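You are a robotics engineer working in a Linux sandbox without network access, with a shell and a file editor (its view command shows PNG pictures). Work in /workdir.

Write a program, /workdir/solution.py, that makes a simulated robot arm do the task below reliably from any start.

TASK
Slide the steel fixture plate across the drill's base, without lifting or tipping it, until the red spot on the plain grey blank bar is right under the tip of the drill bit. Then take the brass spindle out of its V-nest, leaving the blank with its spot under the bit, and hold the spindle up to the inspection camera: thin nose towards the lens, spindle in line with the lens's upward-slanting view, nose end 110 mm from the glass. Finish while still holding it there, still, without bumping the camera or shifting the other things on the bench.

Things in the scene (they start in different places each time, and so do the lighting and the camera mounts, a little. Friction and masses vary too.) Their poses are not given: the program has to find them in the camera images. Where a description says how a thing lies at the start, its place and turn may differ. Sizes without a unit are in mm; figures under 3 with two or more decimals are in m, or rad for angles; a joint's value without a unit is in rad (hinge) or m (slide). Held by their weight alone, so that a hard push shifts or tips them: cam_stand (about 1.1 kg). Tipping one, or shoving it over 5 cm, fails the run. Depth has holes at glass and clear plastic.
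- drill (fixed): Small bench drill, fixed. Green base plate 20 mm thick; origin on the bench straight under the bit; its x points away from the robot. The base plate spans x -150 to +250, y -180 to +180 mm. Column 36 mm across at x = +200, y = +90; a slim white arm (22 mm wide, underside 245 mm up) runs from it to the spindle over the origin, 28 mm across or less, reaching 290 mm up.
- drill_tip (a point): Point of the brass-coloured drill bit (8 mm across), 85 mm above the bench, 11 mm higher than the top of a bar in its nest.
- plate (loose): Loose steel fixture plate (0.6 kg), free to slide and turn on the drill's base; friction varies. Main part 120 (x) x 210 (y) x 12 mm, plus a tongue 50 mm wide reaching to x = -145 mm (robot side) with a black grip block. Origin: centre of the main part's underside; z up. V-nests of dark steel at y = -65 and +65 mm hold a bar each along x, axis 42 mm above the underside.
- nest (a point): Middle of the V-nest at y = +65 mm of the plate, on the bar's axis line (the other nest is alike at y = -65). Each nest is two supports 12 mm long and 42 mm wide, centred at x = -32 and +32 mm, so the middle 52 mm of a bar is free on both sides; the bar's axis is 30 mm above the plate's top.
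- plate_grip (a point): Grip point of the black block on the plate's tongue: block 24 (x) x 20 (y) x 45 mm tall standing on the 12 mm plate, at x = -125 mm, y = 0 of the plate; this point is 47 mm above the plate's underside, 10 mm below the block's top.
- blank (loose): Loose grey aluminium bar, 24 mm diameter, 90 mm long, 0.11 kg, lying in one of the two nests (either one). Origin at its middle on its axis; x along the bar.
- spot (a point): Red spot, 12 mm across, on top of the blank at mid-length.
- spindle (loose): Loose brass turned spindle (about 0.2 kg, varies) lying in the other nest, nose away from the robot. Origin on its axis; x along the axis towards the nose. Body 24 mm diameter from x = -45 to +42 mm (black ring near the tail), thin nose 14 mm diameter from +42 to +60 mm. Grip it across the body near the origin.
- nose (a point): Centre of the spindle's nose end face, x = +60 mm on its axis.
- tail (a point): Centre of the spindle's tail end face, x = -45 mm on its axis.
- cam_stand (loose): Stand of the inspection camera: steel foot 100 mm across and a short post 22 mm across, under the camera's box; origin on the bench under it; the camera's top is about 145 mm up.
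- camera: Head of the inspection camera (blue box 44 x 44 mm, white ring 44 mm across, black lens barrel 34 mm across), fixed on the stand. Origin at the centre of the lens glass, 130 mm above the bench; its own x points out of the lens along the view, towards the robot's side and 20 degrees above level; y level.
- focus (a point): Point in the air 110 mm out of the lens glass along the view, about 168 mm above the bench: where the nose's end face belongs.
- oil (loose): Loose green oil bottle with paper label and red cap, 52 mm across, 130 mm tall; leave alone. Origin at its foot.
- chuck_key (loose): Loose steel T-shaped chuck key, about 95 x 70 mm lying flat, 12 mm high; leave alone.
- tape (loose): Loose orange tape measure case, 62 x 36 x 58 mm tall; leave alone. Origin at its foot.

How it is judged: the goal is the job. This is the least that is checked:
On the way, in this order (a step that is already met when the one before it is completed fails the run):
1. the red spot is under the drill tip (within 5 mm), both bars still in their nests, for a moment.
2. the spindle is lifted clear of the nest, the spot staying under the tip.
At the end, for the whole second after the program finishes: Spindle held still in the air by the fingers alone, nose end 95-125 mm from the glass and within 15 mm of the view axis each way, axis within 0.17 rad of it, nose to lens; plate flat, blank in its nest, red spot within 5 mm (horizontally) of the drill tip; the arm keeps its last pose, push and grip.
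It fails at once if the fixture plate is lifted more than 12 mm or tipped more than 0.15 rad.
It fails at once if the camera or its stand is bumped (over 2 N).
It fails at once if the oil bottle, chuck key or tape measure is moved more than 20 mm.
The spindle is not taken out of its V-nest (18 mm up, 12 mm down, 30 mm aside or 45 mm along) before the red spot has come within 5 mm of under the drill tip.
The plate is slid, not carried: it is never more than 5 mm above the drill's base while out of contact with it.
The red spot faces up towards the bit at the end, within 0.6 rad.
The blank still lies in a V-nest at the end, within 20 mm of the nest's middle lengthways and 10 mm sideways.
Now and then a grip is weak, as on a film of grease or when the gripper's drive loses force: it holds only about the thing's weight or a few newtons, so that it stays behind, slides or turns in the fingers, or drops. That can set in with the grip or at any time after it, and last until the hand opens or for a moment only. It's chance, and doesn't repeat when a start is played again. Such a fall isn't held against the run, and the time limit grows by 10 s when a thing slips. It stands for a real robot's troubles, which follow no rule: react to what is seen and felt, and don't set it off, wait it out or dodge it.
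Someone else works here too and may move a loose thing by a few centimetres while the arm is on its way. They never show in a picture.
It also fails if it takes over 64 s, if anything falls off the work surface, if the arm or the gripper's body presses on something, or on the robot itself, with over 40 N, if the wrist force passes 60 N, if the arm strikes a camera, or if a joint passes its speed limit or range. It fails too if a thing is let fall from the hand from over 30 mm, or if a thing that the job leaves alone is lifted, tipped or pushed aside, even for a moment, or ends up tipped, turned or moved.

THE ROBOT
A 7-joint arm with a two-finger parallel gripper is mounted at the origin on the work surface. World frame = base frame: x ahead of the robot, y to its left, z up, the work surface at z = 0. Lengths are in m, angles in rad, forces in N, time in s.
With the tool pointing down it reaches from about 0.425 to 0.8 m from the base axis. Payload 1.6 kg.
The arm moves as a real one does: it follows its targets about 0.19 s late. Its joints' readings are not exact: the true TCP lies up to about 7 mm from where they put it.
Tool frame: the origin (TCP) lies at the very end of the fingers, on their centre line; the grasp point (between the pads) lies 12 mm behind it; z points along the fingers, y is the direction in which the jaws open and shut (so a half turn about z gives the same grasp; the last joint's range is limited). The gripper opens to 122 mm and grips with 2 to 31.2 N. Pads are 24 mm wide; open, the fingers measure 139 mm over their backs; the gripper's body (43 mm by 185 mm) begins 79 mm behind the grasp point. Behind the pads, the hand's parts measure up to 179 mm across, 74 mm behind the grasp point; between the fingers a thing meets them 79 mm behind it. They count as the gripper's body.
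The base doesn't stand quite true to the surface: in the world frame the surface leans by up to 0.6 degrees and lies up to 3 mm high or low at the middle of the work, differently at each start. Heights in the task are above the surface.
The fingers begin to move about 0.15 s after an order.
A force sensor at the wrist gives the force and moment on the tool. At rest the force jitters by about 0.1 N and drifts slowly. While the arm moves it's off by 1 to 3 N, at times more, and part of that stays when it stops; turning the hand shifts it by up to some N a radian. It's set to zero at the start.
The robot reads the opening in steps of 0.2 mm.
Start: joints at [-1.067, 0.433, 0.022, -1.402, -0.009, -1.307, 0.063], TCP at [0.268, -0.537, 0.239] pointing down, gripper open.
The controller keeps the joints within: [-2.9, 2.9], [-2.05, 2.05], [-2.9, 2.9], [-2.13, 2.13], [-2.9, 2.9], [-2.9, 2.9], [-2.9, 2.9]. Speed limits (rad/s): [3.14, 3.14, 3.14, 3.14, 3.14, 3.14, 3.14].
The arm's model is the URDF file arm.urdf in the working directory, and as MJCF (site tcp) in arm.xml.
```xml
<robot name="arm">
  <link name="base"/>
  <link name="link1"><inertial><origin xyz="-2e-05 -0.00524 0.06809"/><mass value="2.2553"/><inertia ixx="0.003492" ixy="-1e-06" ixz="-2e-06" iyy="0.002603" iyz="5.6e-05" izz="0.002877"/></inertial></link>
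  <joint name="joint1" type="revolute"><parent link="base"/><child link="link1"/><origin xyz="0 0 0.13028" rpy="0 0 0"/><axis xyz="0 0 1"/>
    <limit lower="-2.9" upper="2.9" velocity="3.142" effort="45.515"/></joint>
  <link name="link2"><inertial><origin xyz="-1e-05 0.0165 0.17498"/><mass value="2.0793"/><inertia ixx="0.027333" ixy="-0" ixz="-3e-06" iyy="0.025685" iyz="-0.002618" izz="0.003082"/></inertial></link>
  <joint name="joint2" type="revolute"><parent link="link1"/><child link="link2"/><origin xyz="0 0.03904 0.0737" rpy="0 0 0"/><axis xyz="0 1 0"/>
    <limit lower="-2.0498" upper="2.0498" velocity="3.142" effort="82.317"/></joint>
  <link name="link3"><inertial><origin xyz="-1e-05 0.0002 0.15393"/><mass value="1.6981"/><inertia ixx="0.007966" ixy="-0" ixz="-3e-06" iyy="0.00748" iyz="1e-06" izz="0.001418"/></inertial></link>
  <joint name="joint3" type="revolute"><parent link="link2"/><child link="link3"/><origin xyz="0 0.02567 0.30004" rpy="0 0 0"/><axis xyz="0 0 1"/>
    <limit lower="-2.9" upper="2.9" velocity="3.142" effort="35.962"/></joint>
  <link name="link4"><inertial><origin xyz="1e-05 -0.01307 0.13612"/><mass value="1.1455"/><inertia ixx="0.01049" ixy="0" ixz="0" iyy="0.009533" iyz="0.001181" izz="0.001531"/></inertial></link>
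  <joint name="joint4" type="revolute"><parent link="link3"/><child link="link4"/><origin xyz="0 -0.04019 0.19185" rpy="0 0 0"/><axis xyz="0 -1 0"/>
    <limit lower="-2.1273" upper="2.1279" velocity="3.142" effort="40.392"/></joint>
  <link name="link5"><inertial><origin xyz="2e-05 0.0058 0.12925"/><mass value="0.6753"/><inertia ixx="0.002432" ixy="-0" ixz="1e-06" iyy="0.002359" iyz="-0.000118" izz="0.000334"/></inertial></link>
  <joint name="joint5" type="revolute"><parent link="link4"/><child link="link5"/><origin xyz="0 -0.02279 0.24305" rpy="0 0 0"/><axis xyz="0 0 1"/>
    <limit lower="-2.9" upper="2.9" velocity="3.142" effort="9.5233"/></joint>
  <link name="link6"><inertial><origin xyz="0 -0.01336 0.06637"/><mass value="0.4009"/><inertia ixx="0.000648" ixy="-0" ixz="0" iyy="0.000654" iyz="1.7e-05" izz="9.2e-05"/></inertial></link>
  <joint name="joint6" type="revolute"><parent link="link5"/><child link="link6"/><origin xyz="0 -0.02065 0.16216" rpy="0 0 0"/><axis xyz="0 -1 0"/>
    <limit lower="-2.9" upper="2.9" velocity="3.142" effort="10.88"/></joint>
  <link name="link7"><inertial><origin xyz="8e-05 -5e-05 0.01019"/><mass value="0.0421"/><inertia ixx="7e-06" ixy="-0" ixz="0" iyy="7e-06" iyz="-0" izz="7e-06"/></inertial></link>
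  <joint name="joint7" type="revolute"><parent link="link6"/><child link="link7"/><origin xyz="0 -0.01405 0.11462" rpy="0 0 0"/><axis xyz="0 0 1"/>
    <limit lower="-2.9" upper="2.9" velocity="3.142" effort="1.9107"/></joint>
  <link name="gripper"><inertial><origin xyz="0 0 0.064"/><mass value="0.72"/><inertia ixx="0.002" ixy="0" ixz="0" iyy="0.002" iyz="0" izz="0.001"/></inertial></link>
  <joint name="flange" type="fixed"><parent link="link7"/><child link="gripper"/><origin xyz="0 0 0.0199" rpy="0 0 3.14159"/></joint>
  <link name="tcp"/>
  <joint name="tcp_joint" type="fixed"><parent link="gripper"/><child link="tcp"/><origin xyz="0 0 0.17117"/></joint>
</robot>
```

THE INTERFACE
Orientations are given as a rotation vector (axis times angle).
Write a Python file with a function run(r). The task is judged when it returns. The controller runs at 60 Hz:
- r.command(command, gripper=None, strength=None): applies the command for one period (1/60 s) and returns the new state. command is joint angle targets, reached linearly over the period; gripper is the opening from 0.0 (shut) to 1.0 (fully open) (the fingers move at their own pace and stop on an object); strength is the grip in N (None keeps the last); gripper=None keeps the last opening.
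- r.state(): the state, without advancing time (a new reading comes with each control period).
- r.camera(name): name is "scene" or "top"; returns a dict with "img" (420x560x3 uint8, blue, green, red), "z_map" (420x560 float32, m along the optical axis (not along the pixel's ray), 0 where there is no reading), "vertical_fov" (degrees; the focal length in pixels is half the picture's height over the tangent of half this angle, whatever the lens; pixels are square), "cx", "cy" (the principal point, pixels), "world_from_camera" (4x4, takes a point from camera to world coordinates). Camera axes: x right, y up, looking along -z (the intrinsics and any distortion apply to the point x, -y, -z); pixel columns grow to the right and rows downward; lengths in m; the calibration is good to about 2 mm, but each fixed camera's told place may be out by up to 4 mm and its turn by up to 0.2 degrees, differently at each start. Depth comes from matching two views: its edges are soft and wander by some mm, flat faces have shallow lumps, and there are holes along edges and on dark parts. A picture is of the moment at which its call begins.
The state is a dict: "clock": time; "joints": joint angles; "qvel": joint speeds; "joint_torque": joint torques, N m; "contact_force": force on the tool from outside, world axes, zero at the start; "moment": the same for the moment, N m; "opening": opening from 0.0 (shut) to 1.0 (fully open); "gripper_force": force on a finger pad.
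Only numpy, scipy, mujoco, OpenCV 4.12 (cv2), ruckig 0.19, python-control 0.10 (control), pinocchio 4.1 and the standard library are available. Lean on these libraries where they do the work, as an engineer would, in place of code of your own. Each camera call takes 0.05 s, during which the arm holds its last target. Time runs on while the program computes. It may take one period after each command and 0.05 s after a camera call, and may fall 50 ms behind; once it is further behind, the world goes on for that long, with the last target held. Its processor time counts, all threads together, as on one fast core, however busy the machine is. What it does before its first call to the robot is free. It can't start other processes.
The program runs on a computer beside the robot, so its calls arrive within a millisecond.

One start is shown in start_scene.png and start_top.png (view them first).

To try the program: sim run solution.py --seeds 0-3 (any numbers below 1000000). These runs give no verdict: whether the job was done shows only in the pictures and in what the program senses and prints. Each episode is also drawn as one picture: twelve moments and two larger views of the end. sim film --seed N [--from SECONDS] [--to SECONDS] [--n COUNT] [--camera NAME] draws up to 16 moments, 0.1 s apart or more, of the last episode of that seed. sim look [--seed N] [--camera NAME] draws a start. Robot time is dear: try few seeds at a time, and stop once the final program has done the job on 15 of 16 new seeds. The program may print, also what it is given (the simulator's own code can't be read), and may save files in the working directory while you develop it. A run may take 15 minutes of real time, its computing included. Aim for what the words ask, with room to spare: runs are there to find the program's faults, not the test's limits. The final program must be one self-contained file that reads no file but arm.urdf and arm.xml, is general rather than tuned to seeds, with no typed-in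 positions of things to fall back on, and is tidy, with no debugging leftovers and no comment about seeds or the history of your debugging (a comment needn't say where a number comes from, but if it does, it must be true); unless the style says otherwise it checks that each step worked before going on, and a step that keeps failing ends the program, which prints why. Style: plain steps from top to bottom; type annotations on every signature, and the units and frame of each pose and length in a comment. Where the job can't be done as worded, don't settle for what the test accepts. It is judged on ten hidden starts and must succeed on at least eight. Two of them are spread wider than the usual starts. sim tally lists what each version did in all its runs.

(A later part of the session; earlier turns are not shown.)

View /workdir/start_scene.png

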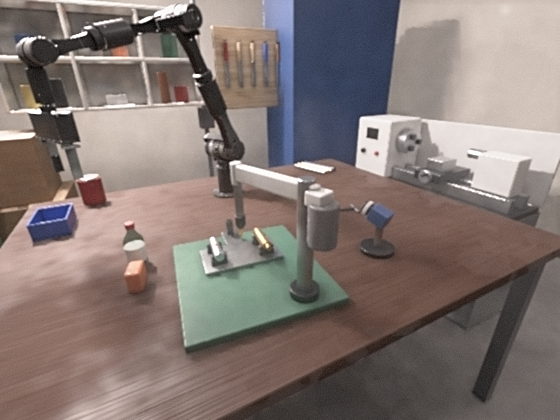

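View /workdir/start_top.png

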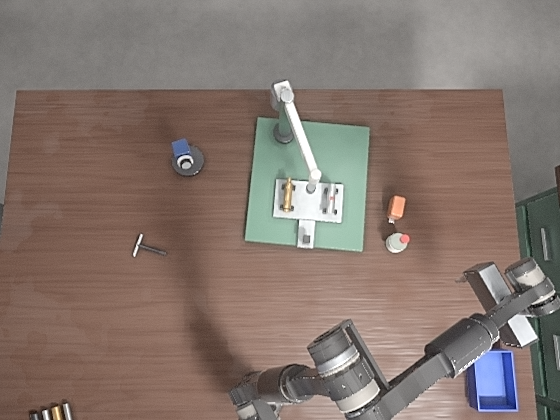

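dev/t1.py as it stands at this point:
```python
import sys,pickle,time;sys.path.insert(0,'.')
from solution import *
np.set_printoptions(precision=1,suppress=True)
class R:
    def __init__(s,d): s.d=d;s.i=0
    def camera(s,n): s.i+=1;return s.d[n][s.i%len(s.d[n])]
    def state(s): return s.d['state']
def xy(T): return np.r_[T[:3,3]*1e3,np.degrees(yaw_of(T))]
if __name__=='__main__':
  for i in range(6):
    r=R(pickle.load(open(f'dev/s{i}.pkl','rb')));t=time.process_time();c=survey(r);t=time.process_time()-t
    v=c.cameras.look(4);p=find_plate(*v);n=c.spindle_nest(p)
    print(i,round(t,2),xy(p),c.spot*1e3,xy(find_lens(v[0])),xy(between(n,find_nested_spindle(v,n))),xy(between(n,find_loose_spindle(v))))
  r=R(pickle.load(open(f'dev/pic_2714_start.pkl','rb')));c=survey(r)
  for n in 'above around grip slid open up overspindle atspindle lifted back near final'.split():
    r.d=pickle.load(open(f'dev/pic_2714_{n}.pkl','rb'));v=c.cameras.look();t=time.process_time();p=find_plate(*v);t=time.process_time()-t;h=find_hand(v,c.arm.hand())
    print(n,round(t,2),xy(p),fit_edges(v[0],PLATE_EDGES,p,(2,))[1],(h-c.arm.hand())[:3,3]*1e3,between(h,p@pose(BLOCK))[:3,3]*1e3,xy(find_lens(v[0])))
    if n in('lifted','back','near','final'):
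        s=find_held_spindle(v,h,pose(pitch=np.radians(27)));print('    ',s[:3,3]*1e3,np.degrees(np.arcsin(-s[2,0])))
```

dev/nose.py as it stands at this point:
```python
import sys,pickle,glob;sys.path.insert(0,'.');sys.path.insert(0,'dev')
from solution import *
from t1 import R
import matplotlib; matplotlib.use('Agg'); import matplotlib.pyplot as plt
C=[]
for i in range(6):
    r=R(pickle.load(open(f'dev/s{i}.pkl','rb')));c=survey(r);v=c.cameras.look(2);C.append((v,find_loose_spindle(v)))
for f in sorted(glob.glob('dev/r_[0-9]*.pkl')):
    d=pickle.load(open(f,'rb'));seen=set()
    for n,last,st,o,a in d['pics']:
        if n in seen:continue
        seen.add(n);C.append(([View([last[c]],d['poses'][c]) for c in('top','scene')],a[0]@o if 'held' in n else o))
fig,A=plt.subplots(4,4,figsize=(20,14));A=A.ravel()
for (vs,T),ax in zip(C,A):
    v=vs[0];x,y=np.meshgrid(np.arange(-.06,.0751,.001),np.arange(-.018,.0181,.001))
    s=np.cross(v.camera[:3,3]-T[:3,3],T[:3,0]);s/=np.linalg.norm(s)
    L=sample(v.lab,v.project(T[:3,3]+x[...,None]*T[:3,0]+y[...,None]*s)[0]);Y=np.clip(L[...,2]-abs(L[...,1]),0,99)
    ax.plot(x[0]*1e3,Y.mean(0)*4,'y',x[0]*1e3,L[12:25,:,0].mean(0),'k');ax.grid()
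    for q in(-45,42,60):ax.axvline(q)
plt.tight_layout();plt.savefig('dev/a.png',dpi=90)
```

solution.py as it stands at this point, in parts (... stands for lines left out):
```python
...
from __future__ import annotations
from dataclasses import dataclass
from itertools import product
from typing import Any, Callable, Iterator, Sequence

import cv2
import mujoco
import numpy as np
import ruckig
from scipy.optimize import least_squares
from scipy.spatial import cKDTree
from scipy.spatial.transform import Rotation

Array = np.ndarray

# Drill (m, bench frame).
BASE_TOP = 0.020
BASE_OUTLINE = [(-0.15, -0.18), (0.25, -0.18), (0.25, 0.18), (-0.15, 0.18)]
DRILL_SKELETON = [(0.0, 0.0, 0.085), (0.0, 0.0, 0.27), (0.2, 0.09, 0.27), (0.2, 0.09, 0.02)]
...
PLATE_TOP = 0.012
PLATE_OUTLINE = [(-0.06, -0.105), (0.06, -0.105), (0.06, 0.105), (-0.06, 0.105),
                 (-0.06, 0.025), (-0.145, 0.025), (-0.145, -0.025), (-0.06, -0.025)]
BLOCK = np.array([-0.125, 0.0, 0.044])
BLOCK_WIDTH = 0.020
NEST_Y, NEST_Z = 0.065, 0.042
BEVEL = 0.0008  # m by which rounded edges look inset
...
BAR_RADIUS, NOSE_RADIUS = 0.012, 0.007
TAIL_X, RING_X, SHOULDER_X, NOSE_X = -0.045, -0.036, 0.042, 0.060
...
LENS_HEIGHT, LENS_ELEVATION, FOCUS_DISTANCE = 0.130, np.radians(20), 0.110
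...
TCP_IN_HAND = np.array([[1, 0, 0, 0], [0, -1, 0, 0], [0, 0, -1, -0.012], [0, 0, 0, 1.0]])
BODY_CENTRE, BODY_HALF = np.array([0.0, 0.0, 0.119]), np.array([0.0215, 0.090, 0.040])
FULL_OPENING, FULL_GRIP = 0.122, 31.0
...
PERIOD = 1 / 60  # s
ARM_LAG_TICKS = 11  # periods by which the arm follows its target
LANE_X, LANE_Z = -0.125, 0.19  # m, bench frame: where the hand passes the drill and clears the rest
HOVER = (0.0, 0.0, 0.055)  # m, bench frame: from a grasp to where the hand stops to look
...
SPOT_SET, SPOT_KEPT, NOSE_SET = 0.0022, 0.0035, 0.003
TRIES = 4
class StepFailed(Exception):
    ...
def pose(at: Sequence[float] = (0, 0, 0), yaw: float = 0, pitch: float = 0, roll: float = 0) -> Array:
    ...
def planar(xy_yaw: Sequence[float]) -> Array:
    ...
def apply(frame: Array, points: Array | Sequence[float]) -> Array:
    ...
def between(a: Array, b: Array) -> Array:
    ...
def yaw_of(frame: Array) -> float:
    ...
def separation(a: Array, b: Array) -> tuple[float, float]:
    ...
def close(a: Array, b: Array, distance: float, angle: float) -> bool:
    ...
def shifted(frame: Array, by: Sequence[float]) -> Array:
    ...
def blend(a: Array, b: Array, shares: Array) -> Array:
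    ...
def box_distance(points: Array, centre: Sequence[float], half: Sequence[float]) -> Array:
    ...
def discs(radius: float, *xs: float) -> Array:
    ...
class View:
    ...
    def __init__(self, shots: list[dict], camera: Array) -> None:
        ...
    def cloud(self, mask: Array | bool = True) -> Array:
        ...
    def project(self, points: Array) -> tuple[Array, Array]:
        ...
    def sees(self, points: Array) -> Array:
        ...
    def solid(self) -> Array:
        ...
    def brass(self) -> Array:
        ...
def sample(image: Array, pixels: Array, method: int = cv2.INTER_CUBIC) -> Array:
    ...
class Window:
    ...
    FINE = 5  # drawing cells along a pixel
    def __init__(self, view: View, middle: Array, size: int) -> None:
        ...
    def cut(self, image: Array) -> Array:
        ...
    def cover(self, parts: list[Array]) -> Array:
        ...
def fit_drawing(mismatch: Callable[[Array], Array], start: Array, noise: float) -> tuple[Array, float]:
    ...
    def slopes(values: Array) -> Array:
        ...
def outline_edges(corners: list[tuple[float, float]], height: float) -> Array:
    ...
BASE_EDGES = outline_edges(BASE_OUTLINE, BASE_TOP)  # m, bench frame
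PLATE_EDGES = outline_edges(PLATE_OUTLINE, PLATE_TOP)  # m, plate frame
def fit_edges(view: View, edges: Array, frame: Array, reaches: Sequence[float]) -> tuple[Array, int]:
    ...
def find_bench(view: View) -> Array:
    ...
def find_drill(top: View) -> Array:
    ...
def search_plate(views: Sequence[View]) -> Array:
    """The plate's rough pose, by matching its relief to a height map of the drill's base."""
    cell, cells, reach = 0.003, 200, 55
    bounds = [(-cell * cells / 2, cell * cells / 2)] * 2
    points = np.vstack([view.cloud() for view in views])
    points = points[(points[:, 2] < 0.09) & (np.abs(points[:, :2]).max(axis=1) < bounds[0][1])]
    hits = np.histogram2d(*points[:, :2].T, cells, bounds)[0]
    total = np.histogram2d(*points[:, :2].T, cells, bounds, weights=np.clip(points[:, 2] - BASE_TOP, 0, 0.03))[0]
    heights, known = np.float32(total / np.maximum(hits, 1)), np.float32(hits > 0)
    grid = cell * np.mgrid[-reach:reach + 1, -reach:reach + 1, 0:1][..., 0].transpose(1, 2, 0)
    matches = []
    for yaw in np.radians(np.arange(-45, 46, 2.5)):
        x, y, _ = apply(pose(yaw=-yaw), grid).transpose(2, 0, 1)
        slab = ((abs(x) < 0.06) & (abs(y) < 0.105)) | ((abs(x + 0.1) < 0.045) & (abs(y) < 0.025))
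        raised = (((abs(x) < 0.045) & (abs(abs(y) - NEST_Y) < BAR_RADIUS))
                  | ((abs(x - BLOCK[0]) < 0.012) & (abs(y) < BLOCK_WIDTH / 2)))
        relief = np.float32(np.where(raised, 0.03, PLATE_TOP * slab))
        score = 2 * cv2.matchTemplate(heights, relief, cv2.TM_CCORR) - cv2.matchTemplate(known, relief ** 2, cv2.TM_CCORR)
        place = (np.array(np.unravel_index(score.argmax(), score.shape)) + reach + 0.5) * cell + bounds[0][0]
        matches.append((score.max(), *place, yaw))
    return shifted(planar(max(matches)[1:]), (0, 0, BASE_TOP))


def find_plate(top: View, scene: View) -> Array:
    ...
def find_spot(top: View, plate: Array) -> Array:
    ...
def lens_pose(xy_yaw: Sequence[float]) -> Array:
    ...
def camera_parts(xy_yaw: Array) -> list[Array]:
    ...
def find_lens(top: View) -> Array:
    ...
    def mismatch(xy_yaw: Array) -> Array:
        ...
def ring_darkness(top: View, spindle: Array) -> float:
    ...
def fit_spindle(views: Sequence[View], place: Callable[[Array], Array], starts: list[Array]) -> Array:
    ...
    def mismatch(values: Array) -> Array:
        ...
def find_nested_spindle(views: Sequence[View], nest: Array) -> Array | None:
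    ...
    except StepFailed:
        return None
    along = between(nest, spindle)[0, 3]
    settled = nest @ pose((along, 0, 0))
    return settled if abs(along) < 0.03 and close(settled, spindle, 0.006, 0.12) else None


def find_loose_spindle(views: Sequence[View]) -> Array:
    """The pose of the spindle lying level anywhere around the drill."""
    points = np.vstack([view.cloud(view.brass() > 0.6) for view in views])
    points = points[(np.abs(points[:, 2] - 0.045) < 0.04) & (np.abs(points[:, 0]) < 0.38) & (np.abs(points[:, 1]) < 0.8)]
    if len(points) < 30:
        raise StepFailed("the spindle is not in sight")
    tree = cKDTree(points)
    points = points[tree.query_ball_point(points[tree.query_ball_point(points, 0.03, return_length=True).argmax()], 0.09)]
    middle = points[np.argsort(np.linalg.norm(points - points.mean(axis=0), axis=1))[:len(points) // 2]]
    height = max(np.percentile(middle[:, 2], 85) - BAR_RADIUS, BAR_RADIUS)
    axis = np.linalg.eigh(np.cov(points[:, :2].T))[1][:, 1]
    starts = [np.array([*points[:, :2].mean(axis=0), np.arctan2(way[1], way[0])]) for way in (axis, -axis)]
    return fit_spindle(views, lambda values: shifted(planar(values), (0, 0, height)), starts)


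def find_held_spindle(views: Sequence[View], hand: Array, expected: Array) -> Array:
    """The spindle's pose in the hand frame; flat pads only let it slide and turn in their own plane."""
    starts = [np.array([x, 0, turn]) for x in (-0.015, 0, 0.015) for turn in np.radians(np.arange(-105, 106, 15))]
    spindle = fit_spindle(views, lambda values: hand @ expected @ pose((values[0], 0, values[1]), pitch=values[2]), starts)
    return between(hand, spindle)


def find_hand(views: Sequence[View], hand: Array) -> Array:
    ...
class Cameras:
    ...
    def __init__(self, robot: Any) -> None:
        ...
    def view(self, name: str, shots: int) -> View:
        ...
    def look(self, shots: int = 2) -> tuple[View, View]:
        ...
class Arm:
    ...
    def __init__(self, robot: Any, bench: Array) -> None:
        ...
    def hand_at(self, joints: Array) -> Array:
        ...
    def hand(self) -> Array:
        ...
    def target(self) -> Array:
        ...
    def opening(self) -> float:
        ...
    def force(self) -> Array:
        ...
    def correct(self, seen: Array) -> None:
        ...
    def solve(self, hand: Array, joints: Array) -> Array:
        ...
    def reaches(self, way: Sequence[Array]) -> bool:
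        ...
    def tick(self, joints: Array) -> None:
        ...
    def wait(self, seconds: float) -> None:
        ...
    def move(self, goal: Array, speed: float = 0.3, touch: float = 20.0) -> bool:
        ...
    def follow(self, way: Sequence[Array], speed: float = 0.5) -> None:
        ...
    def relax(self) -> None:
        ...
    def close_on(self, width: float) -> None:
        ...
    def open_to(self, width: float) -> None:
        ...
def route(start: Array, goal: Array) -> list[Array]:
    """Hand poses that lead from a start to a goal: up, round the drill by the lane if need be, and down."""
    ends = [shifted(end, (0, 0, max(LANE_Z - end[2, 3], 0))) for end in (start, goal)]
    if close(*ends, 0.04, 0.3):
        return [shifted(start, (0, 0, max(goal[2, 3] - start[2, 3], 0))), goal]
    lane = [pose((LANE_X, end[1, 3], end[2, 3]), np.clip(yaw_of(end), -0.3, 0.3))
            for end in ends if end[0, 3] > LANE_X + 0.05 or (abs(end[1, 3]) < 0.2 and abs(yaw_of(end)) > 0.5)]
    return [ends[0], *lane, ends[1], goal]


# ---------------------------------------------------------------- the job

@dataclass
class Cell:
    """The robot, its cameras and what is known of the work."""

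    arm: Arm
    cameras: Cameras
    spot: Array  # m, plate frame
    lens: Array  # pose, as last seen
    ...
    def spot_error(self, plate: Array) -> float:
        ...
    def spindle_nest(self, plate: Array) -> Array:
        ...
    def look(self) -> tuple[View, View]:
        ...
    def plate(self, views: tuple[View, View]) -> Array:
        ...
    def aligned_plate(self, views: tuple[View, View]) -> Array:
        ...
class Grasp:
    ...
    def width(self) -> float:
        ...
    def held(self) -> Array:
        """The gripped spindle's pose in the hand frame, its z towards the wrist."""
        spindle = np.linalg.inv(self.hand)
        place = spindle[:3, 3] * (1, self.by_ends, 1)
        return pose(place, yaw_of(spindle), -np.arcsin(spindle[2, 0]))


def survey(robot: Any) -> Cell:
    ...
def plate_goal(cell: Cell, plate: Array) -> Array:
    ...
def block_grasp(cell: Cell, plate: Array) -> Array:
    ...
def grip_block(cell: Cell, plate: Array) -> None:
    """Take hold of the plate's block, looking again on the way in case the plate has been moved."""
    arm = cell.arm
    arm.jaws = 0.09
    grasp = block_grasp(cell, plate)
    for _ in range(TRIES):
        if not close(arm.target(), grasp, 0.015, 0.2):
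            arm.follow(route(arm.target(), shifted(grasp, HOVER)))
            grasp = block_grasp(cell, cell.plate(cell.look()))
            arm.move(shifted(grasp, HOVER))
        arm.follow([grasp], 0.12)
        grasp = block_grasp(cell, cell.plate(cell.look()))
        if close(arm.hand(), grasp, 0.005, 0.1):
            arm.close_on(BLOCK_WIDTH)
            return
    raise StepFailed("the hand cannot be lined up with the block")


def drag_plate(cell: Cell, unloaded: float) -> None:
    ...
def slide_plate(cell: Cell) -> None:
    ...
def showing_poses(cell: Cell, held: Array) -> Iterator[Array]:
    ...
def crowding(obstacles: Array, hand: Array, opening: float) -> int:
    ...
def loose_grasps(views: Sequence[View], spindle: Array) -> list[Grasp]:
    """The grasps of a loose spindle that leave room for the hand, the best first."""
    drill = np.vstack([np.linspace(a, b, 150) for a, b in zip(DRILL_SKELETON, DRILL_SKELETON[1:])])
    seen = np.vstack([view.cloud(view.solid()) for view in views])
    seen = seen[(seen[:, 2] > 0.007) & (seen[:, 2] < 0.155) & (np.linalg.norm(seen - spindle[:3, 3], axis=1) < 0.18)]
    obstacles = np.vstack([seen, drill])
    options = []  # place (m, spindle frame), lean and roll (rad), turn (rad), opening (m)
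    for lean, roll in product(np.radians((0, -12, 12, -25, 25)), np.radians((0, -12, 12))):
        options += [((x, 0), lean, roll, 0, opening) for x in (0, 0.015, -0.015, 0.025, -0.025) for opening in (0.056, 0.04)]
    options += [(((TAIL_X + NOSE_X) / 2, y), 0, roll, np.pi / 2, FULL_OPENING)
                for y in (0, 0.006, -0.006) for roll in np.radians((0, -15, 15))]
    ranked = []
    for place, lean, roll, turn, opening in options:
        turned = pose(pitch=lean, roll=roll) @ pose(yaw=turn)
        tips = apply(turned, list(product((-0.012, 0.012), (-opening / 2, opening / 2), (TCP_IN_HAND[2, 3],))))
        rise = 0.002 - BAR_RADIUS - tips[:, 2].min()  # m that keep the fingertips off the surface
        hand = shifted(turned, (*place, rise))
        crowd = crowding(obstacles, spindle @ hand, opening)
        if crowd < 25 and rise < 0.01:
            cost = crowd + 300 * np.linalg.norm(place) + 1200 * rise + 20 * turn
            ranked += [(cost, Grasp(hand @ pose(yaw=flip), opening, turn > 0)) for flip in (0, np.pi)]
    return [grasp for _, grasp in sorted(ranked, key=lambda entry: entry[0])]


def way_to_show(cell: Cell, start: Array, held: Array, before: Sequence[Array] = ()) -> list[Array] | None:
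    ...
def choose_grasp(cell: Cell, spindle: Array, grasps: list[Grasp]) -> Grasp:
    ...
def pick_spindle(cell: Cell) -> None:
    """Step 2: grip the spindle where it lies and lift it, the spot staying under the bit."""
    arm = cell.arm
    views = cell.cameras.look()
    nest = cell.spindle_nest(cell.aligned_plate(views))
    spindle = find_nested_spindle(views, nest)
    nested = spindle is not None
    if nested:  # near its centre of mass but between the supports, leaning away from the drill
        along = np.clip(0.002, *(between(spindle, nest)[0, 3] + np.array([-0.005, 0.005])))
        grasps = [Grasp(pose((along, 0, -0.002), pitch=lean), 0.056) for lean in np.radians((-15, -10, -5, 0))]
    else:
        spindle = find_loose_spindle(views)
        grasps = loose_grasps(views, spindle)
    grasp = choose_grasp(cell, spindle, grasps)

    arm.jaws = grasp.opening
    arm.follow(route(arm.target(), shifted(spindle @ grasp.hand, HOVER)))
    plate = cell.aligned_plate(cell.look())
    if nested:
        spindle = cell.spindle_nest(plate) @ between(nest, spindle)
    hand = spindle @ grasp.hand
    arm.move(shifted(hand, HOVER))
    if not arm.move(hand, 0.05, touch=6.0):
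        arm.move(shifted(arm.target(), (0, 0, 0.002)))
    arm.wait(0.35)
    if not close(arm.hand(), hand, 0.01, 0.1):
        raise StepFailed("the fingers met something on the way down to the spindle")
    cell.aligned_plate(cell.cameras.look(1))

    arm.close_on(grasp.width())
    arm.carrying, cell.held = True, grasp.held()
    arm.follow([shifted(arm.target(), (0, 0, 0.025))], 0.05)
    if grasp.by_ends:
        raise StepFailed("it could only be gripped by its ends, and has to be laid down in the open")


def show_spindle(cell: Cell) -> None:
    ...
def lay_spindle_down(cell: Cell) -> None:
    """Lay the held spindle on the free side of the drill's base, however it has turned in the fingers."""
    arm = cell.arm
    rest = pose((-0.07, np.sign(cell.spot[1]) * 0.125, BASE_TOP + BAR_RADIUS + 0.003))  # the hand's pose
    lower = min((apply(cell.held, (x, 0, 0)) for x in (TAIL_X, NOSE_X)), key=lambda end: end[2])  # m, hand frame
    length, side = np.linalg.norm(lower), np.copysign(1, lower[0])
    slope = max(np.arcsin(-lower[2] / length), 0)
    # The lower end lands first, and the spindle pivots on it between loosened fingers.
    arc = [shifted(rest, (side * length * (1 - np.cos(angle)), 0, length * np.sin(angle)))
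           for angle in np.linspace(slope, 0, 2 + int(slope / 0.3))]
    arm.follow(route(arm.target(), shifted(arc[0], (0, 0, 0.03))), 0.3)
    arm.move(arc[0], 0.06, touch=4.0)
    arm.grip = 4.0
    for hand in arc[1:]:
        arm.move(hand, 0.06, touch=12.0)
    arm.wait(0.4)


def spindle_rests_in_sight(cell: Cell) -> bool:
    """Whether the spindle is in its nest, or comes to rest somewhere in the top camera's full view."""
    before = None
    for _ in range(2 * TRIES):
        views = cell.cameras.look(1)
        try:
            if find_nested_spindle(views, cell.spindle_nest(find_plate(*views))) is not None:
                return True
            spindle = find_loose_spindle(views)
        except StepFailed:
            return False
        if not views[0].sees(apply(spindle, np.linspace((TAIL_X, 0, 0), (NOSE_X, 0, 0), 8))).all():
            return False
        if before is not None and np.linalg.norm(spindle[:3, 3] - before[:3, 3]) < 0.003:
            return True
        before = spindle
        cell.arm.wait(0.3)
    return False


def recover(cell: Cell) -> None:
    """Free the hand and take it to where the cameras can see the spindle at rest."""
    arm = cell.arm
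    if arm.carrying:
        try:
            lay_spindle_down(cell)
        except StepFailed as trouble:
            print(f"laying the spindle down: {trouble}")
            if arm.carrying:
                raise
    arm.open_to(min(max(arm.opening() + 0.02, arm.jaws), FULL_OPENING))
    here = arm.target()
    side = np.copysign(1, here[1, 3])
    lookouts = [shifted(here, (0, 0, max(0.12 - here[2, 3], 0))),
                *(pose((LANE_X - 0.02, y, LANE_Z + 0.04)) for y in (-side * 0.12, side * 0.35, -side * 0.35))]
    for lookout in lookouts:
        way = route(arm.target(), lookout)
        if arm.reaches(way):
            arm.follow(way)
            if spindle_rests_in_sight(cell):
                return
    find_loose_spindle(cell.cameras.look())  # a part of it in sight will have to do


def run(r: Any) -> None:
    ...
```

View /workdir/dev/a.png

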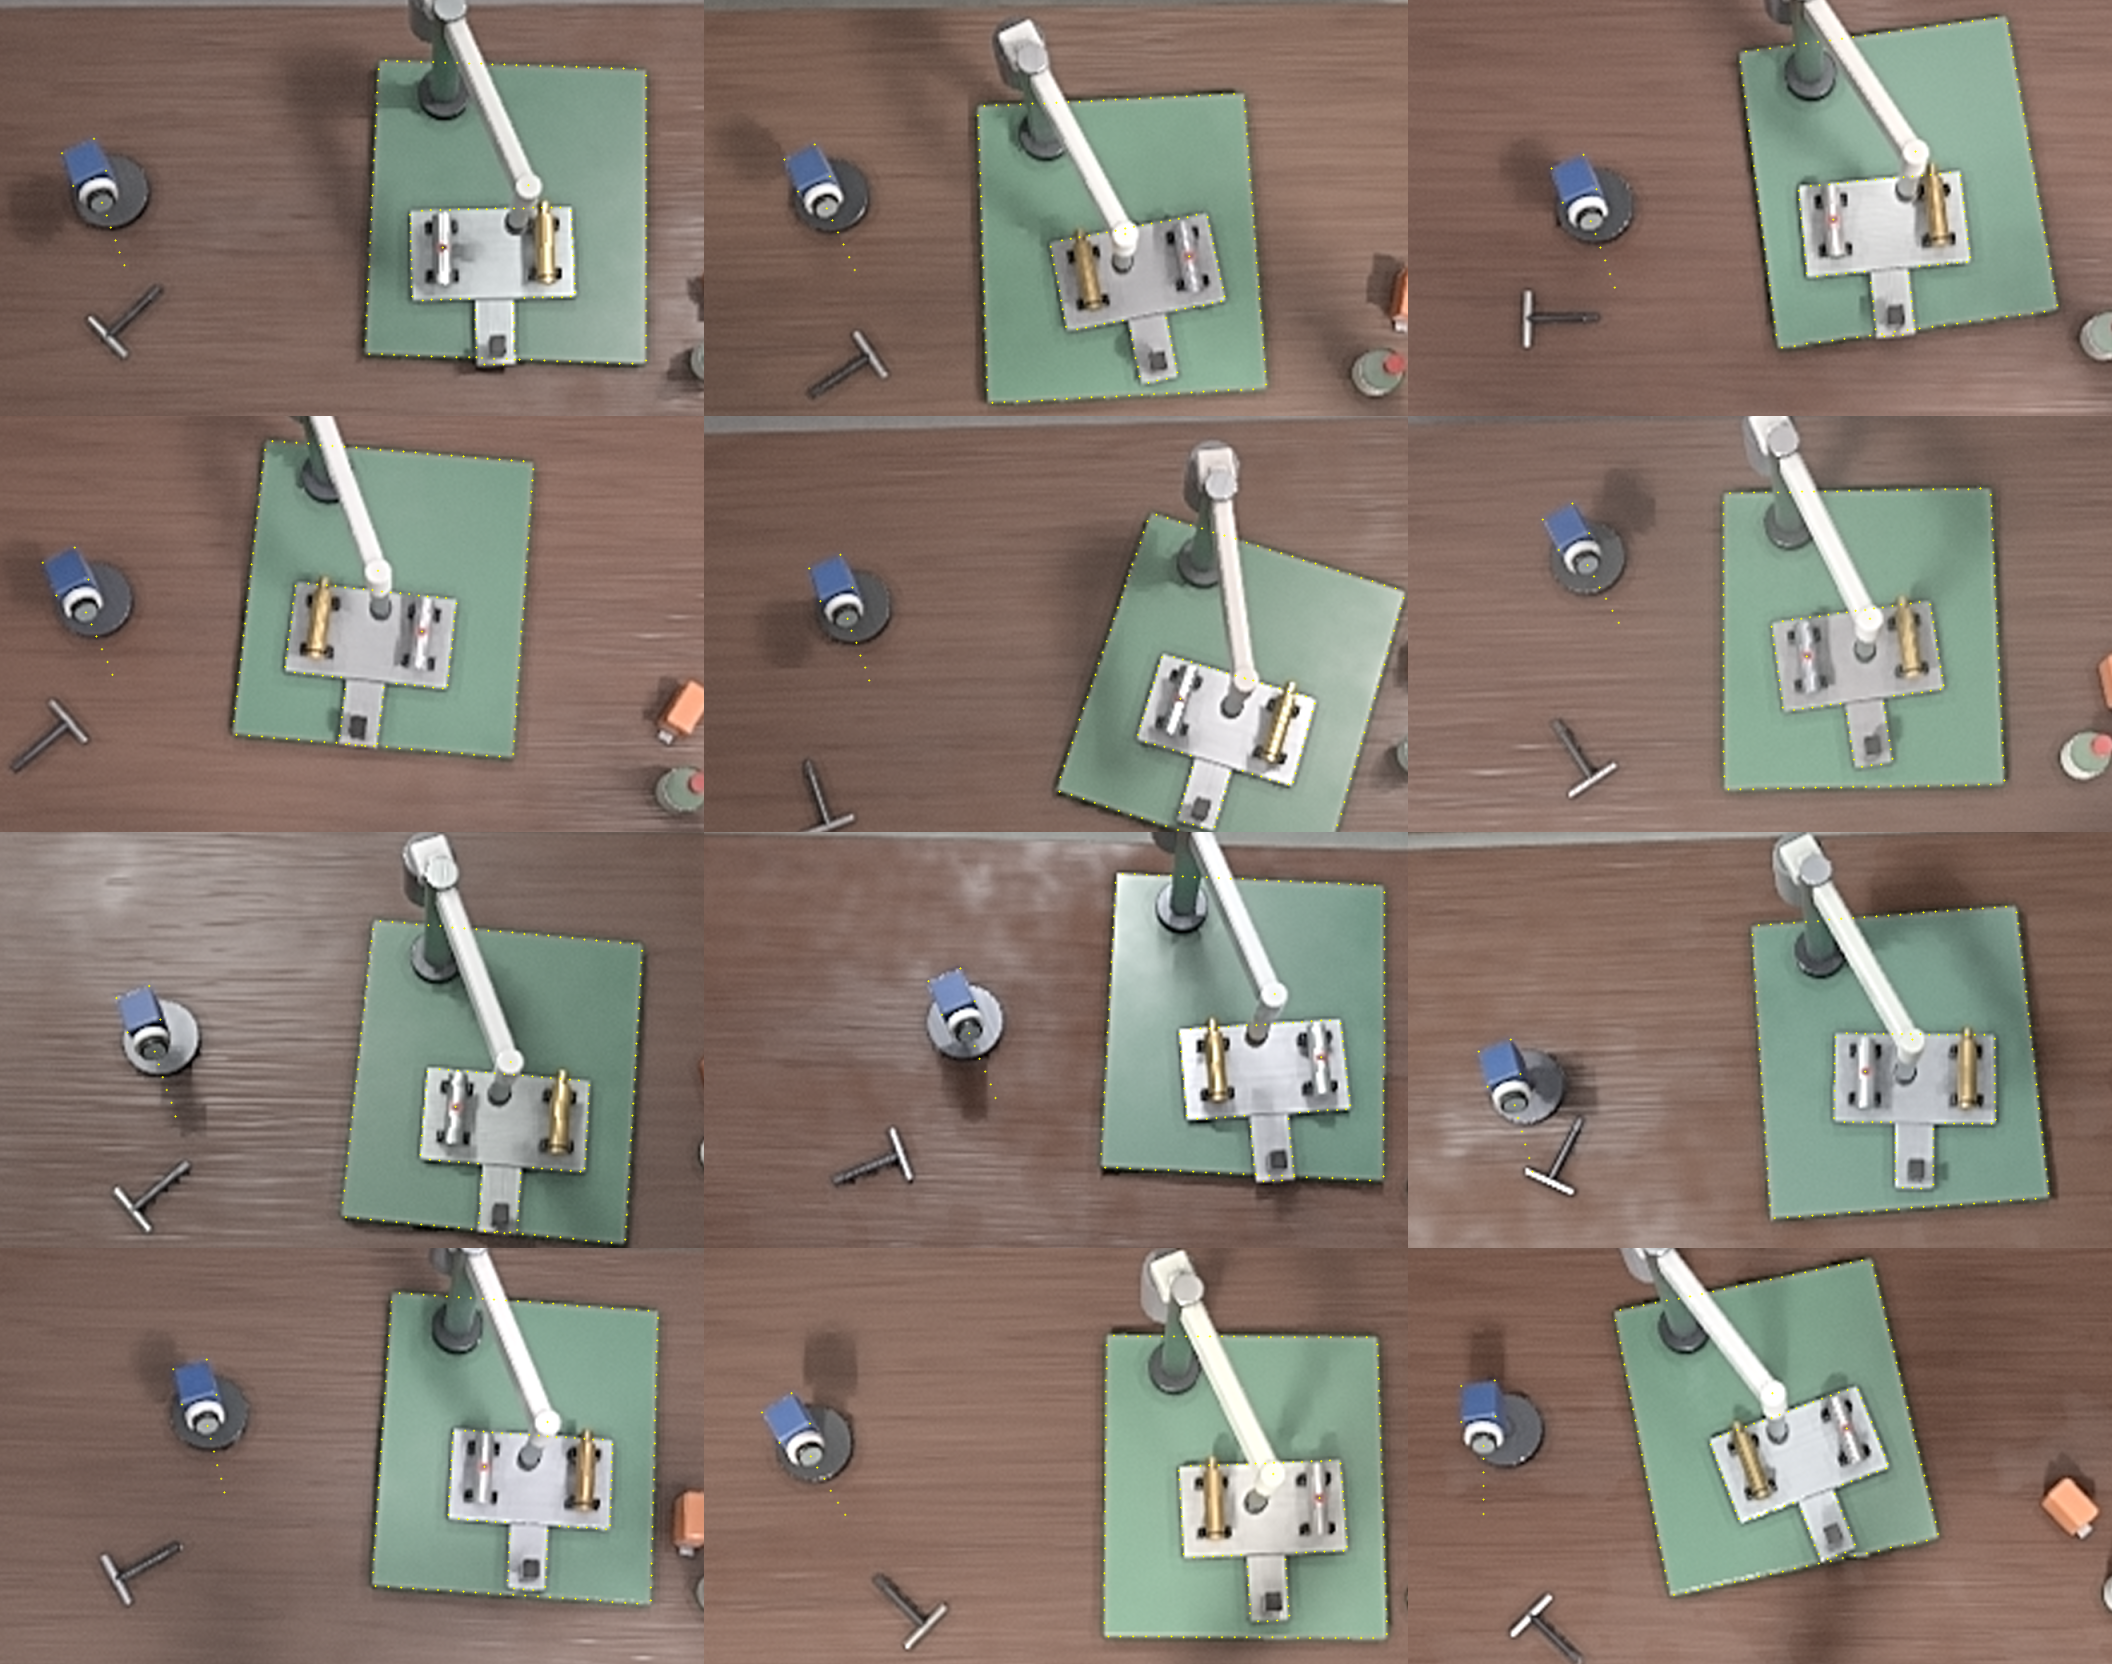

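```bash
cd /workdir; python - <<'E'
s=open('solution.py').read()
def rep(a,b):
    global s
    assert s.count(a)==1,a;s=s.replace(a,b)
def between_(a,b,new):
    global s
    i=s.index(a);j=s.index(b,i) if b else len(s);s=s[:i]+new+s[j:]
between_("def find_loose_spindle","    middle = points[np.argsort",'''def find_loose_spindle(views: Sequence[View]) -> Array:
    """The pose of the spindle lying level anywhere around the drill: a long, slim, brass patch seen from above."""
    top = views[0]
    brass = cv2.morphologyEx(np.uint8(top.brass() > 0.4), cv2.MORPH_CLOSE, np.ones((3, 3)))
    count, labels, stats, _ = cv2.connectedComponentsWithStats(cv2.morphologyEx(brass, cv2.MORPH_OPEN, np.ones((4, 4))))
    patches = []
    for label in np.nonzero(stats[1:count, cv2.CC_STAT_AREA] > 80)[0] + 1:
        points = top.cloud(labels == label)
        points = points[(np.abs(points[:, 2] - 0.04) < 0.045) & (np.abs(points[:, 0]) < 0.38)]
        if len(points) > 60:
            width, length = sorted(cv2.minAreaRect(np.float32(points[:, :2]))[1])  # m
            if width < 0.038 and 0.075 < length < 0.13:
                patches.append(points)
    if not patches:
        raise StepFailed("the spindle is not in sight")
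    points = min(patches, key=lambda patch: np.linalg.norm(patch.mean(axis=0)))
''')
rep("from scipy.spatial import cKDTree\n","")
rep("""            arm.move(shifted(grasp, HOVER))
        arm.follow([grasp], 0.12)
""","""            arm.follow([shifted(grasp, HOVER), grasp], 0.12)
        else:
            arm.follow([grasp], 0.12)
""")
rep("""    arm.move(shifted(hand, HOVER))
    if not arm.move(hand, 0.05, touch=6.0):
""","""    if not (arm.move(shifted(hand, HOVER)) and arm.move(hand, 0.05, touch=6.0)):
""")
rep("    find_loose_spindle(cell.cameras.look())  # a part of it in sight will have to do\n",'    raise StepFailed("the spindle is nowhere to be seen at rest")\n')
between_("        if not views[0].sees(apply(spindle","        if before is not None","""        if views[0].sees(apply(spindle, np.linspace((TAIL_X, 0, 0), (NOSE_X, 0, 0), 8))).mean() < 0.8:
            return False
""")
rep("comes to rest somewhere in the top camera's full view","comes to rest in the top camera's clear view")
rep("        score = 2 * cv2.matchTemplate(heights, relief, cv2.TM_CCORR) - cv2.matchTemplate(known, relief ** 2, cv2.TM_CCORR)\n","        score = (2 * cv2.matchTemplate(heights, relief, cv2.TM_CCORR)\n                 - cv2.matchTemplate(known, relief ** 2, cv2.TM_CCORR))\n")
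rep("    spindle = fit_spindle(views, lambda values: hand @ expected @ pose((values[0], 0, values[1]), pitch=values[2]), starts)\n    return between(hand, spindle)","    origin = hand @ expected\n    spindle = fit_spindle(views, lambda values: origin @ pose((values[0], 0, values[1]), pitch=values[2]), starts)\n    return between(hand, spindle)")
rep("        options += [((x, 0), lean, roll, 0, opening) for x in (0, 0.015, -0.015, 0.025, -0.025) for opening in (0.056, 0.04)]","        options += [((x, 0), lean, roll, 0, opening)\n                    for x in (0, 0.015, -0.015, 0.025, -0.025) for opening in (0.056, 0.04)]")
rep("place = spindle[:3, 3] * (1, self.by_ends, 1)","place = spindle[:3, 3] * (1, 1 if self.by_ends else 0, 1)  # the pads centre the body between them")
rep("    lens: Array  # pose, as last seen","    lens: Array  # pose in the bench frame, as last seen")
rep("# the hand's pose\n","# hand; m, bench frame\n")
open('solution.py','w').write(s)
E
awk 'length>120{print FILENAME": "FNR": "length}' solution.py; python -m pyflakes solution.py 2>&1|head
python dev/t1.py 2>&1 | head -6
cat > dev/lo.py <<'E'
import sys,pickle,glob;sys.path.insert(0,'.')
from solution import *
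for f in sorted(glob.glob('dev/r_[0-9]*.pkl')):
    d=pickle.load(open(f,'rb'))
    for n,last,st,o,a in d['pics']:
        if 'loose' in n:
            vs=[View([last[c]],d['poses'][c]) for c in('top','scene')]
            try:print(f,np.round(separation(o,find_loose_spindle(vs)),3))
            except StepFailed as e:print(f,e,o[:3,3].round(3))
E
python dev/lo.py
cat solution.py dev/sv.txt > dev/w2.py; sim run dev/w2.py --seeds 102,104 | grep -E "drill|Error|Failed|stopped"
(cat solution.py dev/wrap.txt dev/inj.txt; echo "INJECT['show_spindle']=_drop_at(1.3)") > dev/w.py; sim run dev/w.py --seeds 102,107 | grep -v drawn
```

```text
0 2.03 [11.9 22.9 20.   3.9] [  0.3 -65.   54. ] [  63.9  367.7  130.  -173.7] [-2.8  0.   0.   0. ] [-2.7  0.9 -0.8 -0.8]
1 1.38 [-10.5  -4.5  20.   -1.5] [  0.2 -65.   54. ] [  61.7  361.4  130.  -167.1] [-0.4  0.   0.  -0. ] [ 0.7 -0.3 -0.5 -1.5]
2 1.49 [ 2.1 12.4 20.  -7.7] [ -1.6 -65.   54. ] [  14.7  344.   130.  -159.9] [-2.5  0.   0.   0. ] [-2.1  0.3 -0.2 -1.4]
3 1.48 [-20.4  -3.6  20.   -6. ] [-0. 65. 54.] [   5.5  502.7  130.  -155.7] [ 2.4  0.   0.  -0. ] [ 2.4  0.  -0.1 -0.9]
4 1.64 [ 2.7 -6.7 20.  -5.6] [  2.9 -65.   54. ] [ -48.8  415.5  130.  -160.7] [-3.2  0.   0.   0. ] [-1.3 -0.7  0.5 -0.3]
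5 1.33 [-21.8  -6.7  20.   -7.8] [ -3.1 -65.   54. ] [  33.5  317.8  130.  -154.4] [-1.5  0.   0.  -0. ] [-1.5  0.3 -1.2 -1.2]
dev/r_5775.pkl the spindle is not in sight [-0.083 -0.124  0.032]
dev/r_5775.pkl the spindle is not in sight [-0.081 -0.124  0.032]
dev/r_5775.pkl [0.001 0.002]
dev/r_5775.pkl [0.001 0.003]
dev/r_5775.pkl [0.001 0.004]
dev/r_5775.pkl the spindle is not in sight [-0.066 -0.123  0.032]
dev/r_5775.pkl the spindle is not in sight [-0.07  -0.122  0.032]
dev/r_5775.pkl the spindle is not in sight [-0.068 -0.122  0.031]
dev/r_5775.pkl [0.001 0.003]
dev/r_5775.pkl [0.002 0.004]
dev/r_5775.pkl [0.001 0.003]
dev/r_5796.pkl [0.001 0.005]
dev/r_5796.pkl [0.001 0.005]
dev/r_5796.pkl [0.002 0.007]
dev/r_5942.pkl [0.001 0.001]
dev/r_5942.pkl [0.001 0.004]
dev/r_5942.pkl [0.001 0.006]
dev/r_5942.pkl the spindle is not in sight [-0.08  -0.121  0.03 ]
dev/r_5942.pkl [0.002 0.001]
dev/r_5942.pkl [0.002 0.003]
dev/r_5942.pkl [0.003 0.003]
dev/r_6130.pkl [0.001 0.005]
dev/r_6130.pkl [0.002 0.   ]
dev/r_6176.pkl [0. 0.]
dev/r_6176.pkl [0.    0.003]
dev/r_6176.pkl [0.    0.002]
dev/r_6202.pkl [0.001 0.001]
dev/r_6202.pkl [0.001 0.001]
dev/r_6202.pkl [0. 0.]
dev/r_6501.pkl the spindle is not in sight [-0.073  0.12   0.034]
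dev/r_6501.pkl [0.001 0.003]
dev/r_6501.pkl [0.002 0.003]
dev/r_6501.pkl [0.002 0.004]
    drill [ 521. -173.  -19.] plate [ 6. -3.  1.] 172 spot [-1. 65.] sp [1. 0. 0.] loose [ 2. -0. -0.] lens [ -39.  481. -137.] [ 0. -0. -0.]
    drill [627.   6.  -4.] plate [-8. 14. -2.] 168 spot [  1. -65.] sp [-0.  0. -0.] loose [-0. -1. -1.] lens [ -33.  351. -147.] [ 0. -0. -0.]
seed 102: ran (40.28 s, 3.97 s of it while the program computed)
  peaks (forces smoothed over 0.04 s; joint_speed as a share of its limit): {'wrist_N': 3.99, 'joint_speed': 0.36}
  printed:
    [0.0-1.0] survey (array([ 521. , -172.8,   -0.1,  -19.4,    0.1,    0.4]), array([-1., 65., 54.]))
    [1.2-7.3] grip_block 
    [7.3-10.5] drag_plate 
    the spot is 0.6 mm from under the bit
    [11.4-19.7] pick_spindle 
    handling the spindle: the spindle slipped out of the fingers
    [24.4-24.4] find_loose_spindle [-175.4 -128.9   26.9   -1.5    0.     0. ]
    [25.0-25.1] find_loose_spindle [-175.7 -128.4   28.8   -1.5    0.     0. ]
    [21.5-25.1] recover 
    [25.7-25.8] find_loose_spindle [-176.3 -128.6   27.6   -1.6    0.     0. ]
    [25.4-32.8] pick_spindle 
    [36.3-36.5] find_held_spindle [ -4.9  -0.   -7.4  -0.  -28.3  -0. ]
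    [38.4-38.5] find_held_spindle [ -3.2   0.   -5.1   0.  -28.3   0. ]
    the nose is 1.8 mm from the focus and the axis 0.003 rad off the view
    [32.8-38.7] show_spindle ('spot', 1.0, array([ 0.7,  1. ,  0. , -1.1, -0.6, -2.1,  0.4]), 'offset', array([ 6.8, -2.9,  4.1]))
    done
    tag 5210
seed 107: ran (37.97 s, 3.87 s of it while the program computed)
  peaks (forces smoothed over 0.04 s; joint_speed as a share of its limit): {'wrist_N': 6.23, 'joint_speed': 0.39}
  printed:
    [0.0-1.0] survey (array([638.4,   8.1,  -0.1,  12.1,   0.2,  -0.4]), array([ -1.5, -65. ,  54. ]))
    [1.2-7.7] grip_block 
    [7.7-11.5] drag_plate 
    the spot is 0.3 mm from under the bit
    [12.3-20.7] pick_spindle 
    handling the spindle: the spindle slipped out of the fingers
    [23.7-23.8] find_loose_spindle [-203.3  133.3   18.1    1.5    0.     0. ]
    [24.4-24.5] find_loose_spindle [-203.2  133.    18.5    1.1    0.     0. ]
    [22.5-24.5] recover 
    [25.1-25.2] find_loose_spindle [-203.4  133.2   18.3    1.4    0.     0. ]
    [24.7-31.8] pick_spindle 
    [34.6-34.7] find_held_spindle [  2.5  -0.   -4.2   0.  -18.   -0. ]
    [36.1-36.2] find_held_spindle [  2.1  -0.   -2.6  -0.  -19.8   0. ]
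    the nose is 1.8 mm from the focus and the axis 0.034 rad off the view
    [31.8-36.4] show_spindle ('spot', 1.9, array([ 0.8,  1. ,  0.1, -0.8, -0.3, -2.3,  0.6]), 'offset', array([ 2.8, -9.4, -0.7]))
    done
    tag 6384
2 run
```

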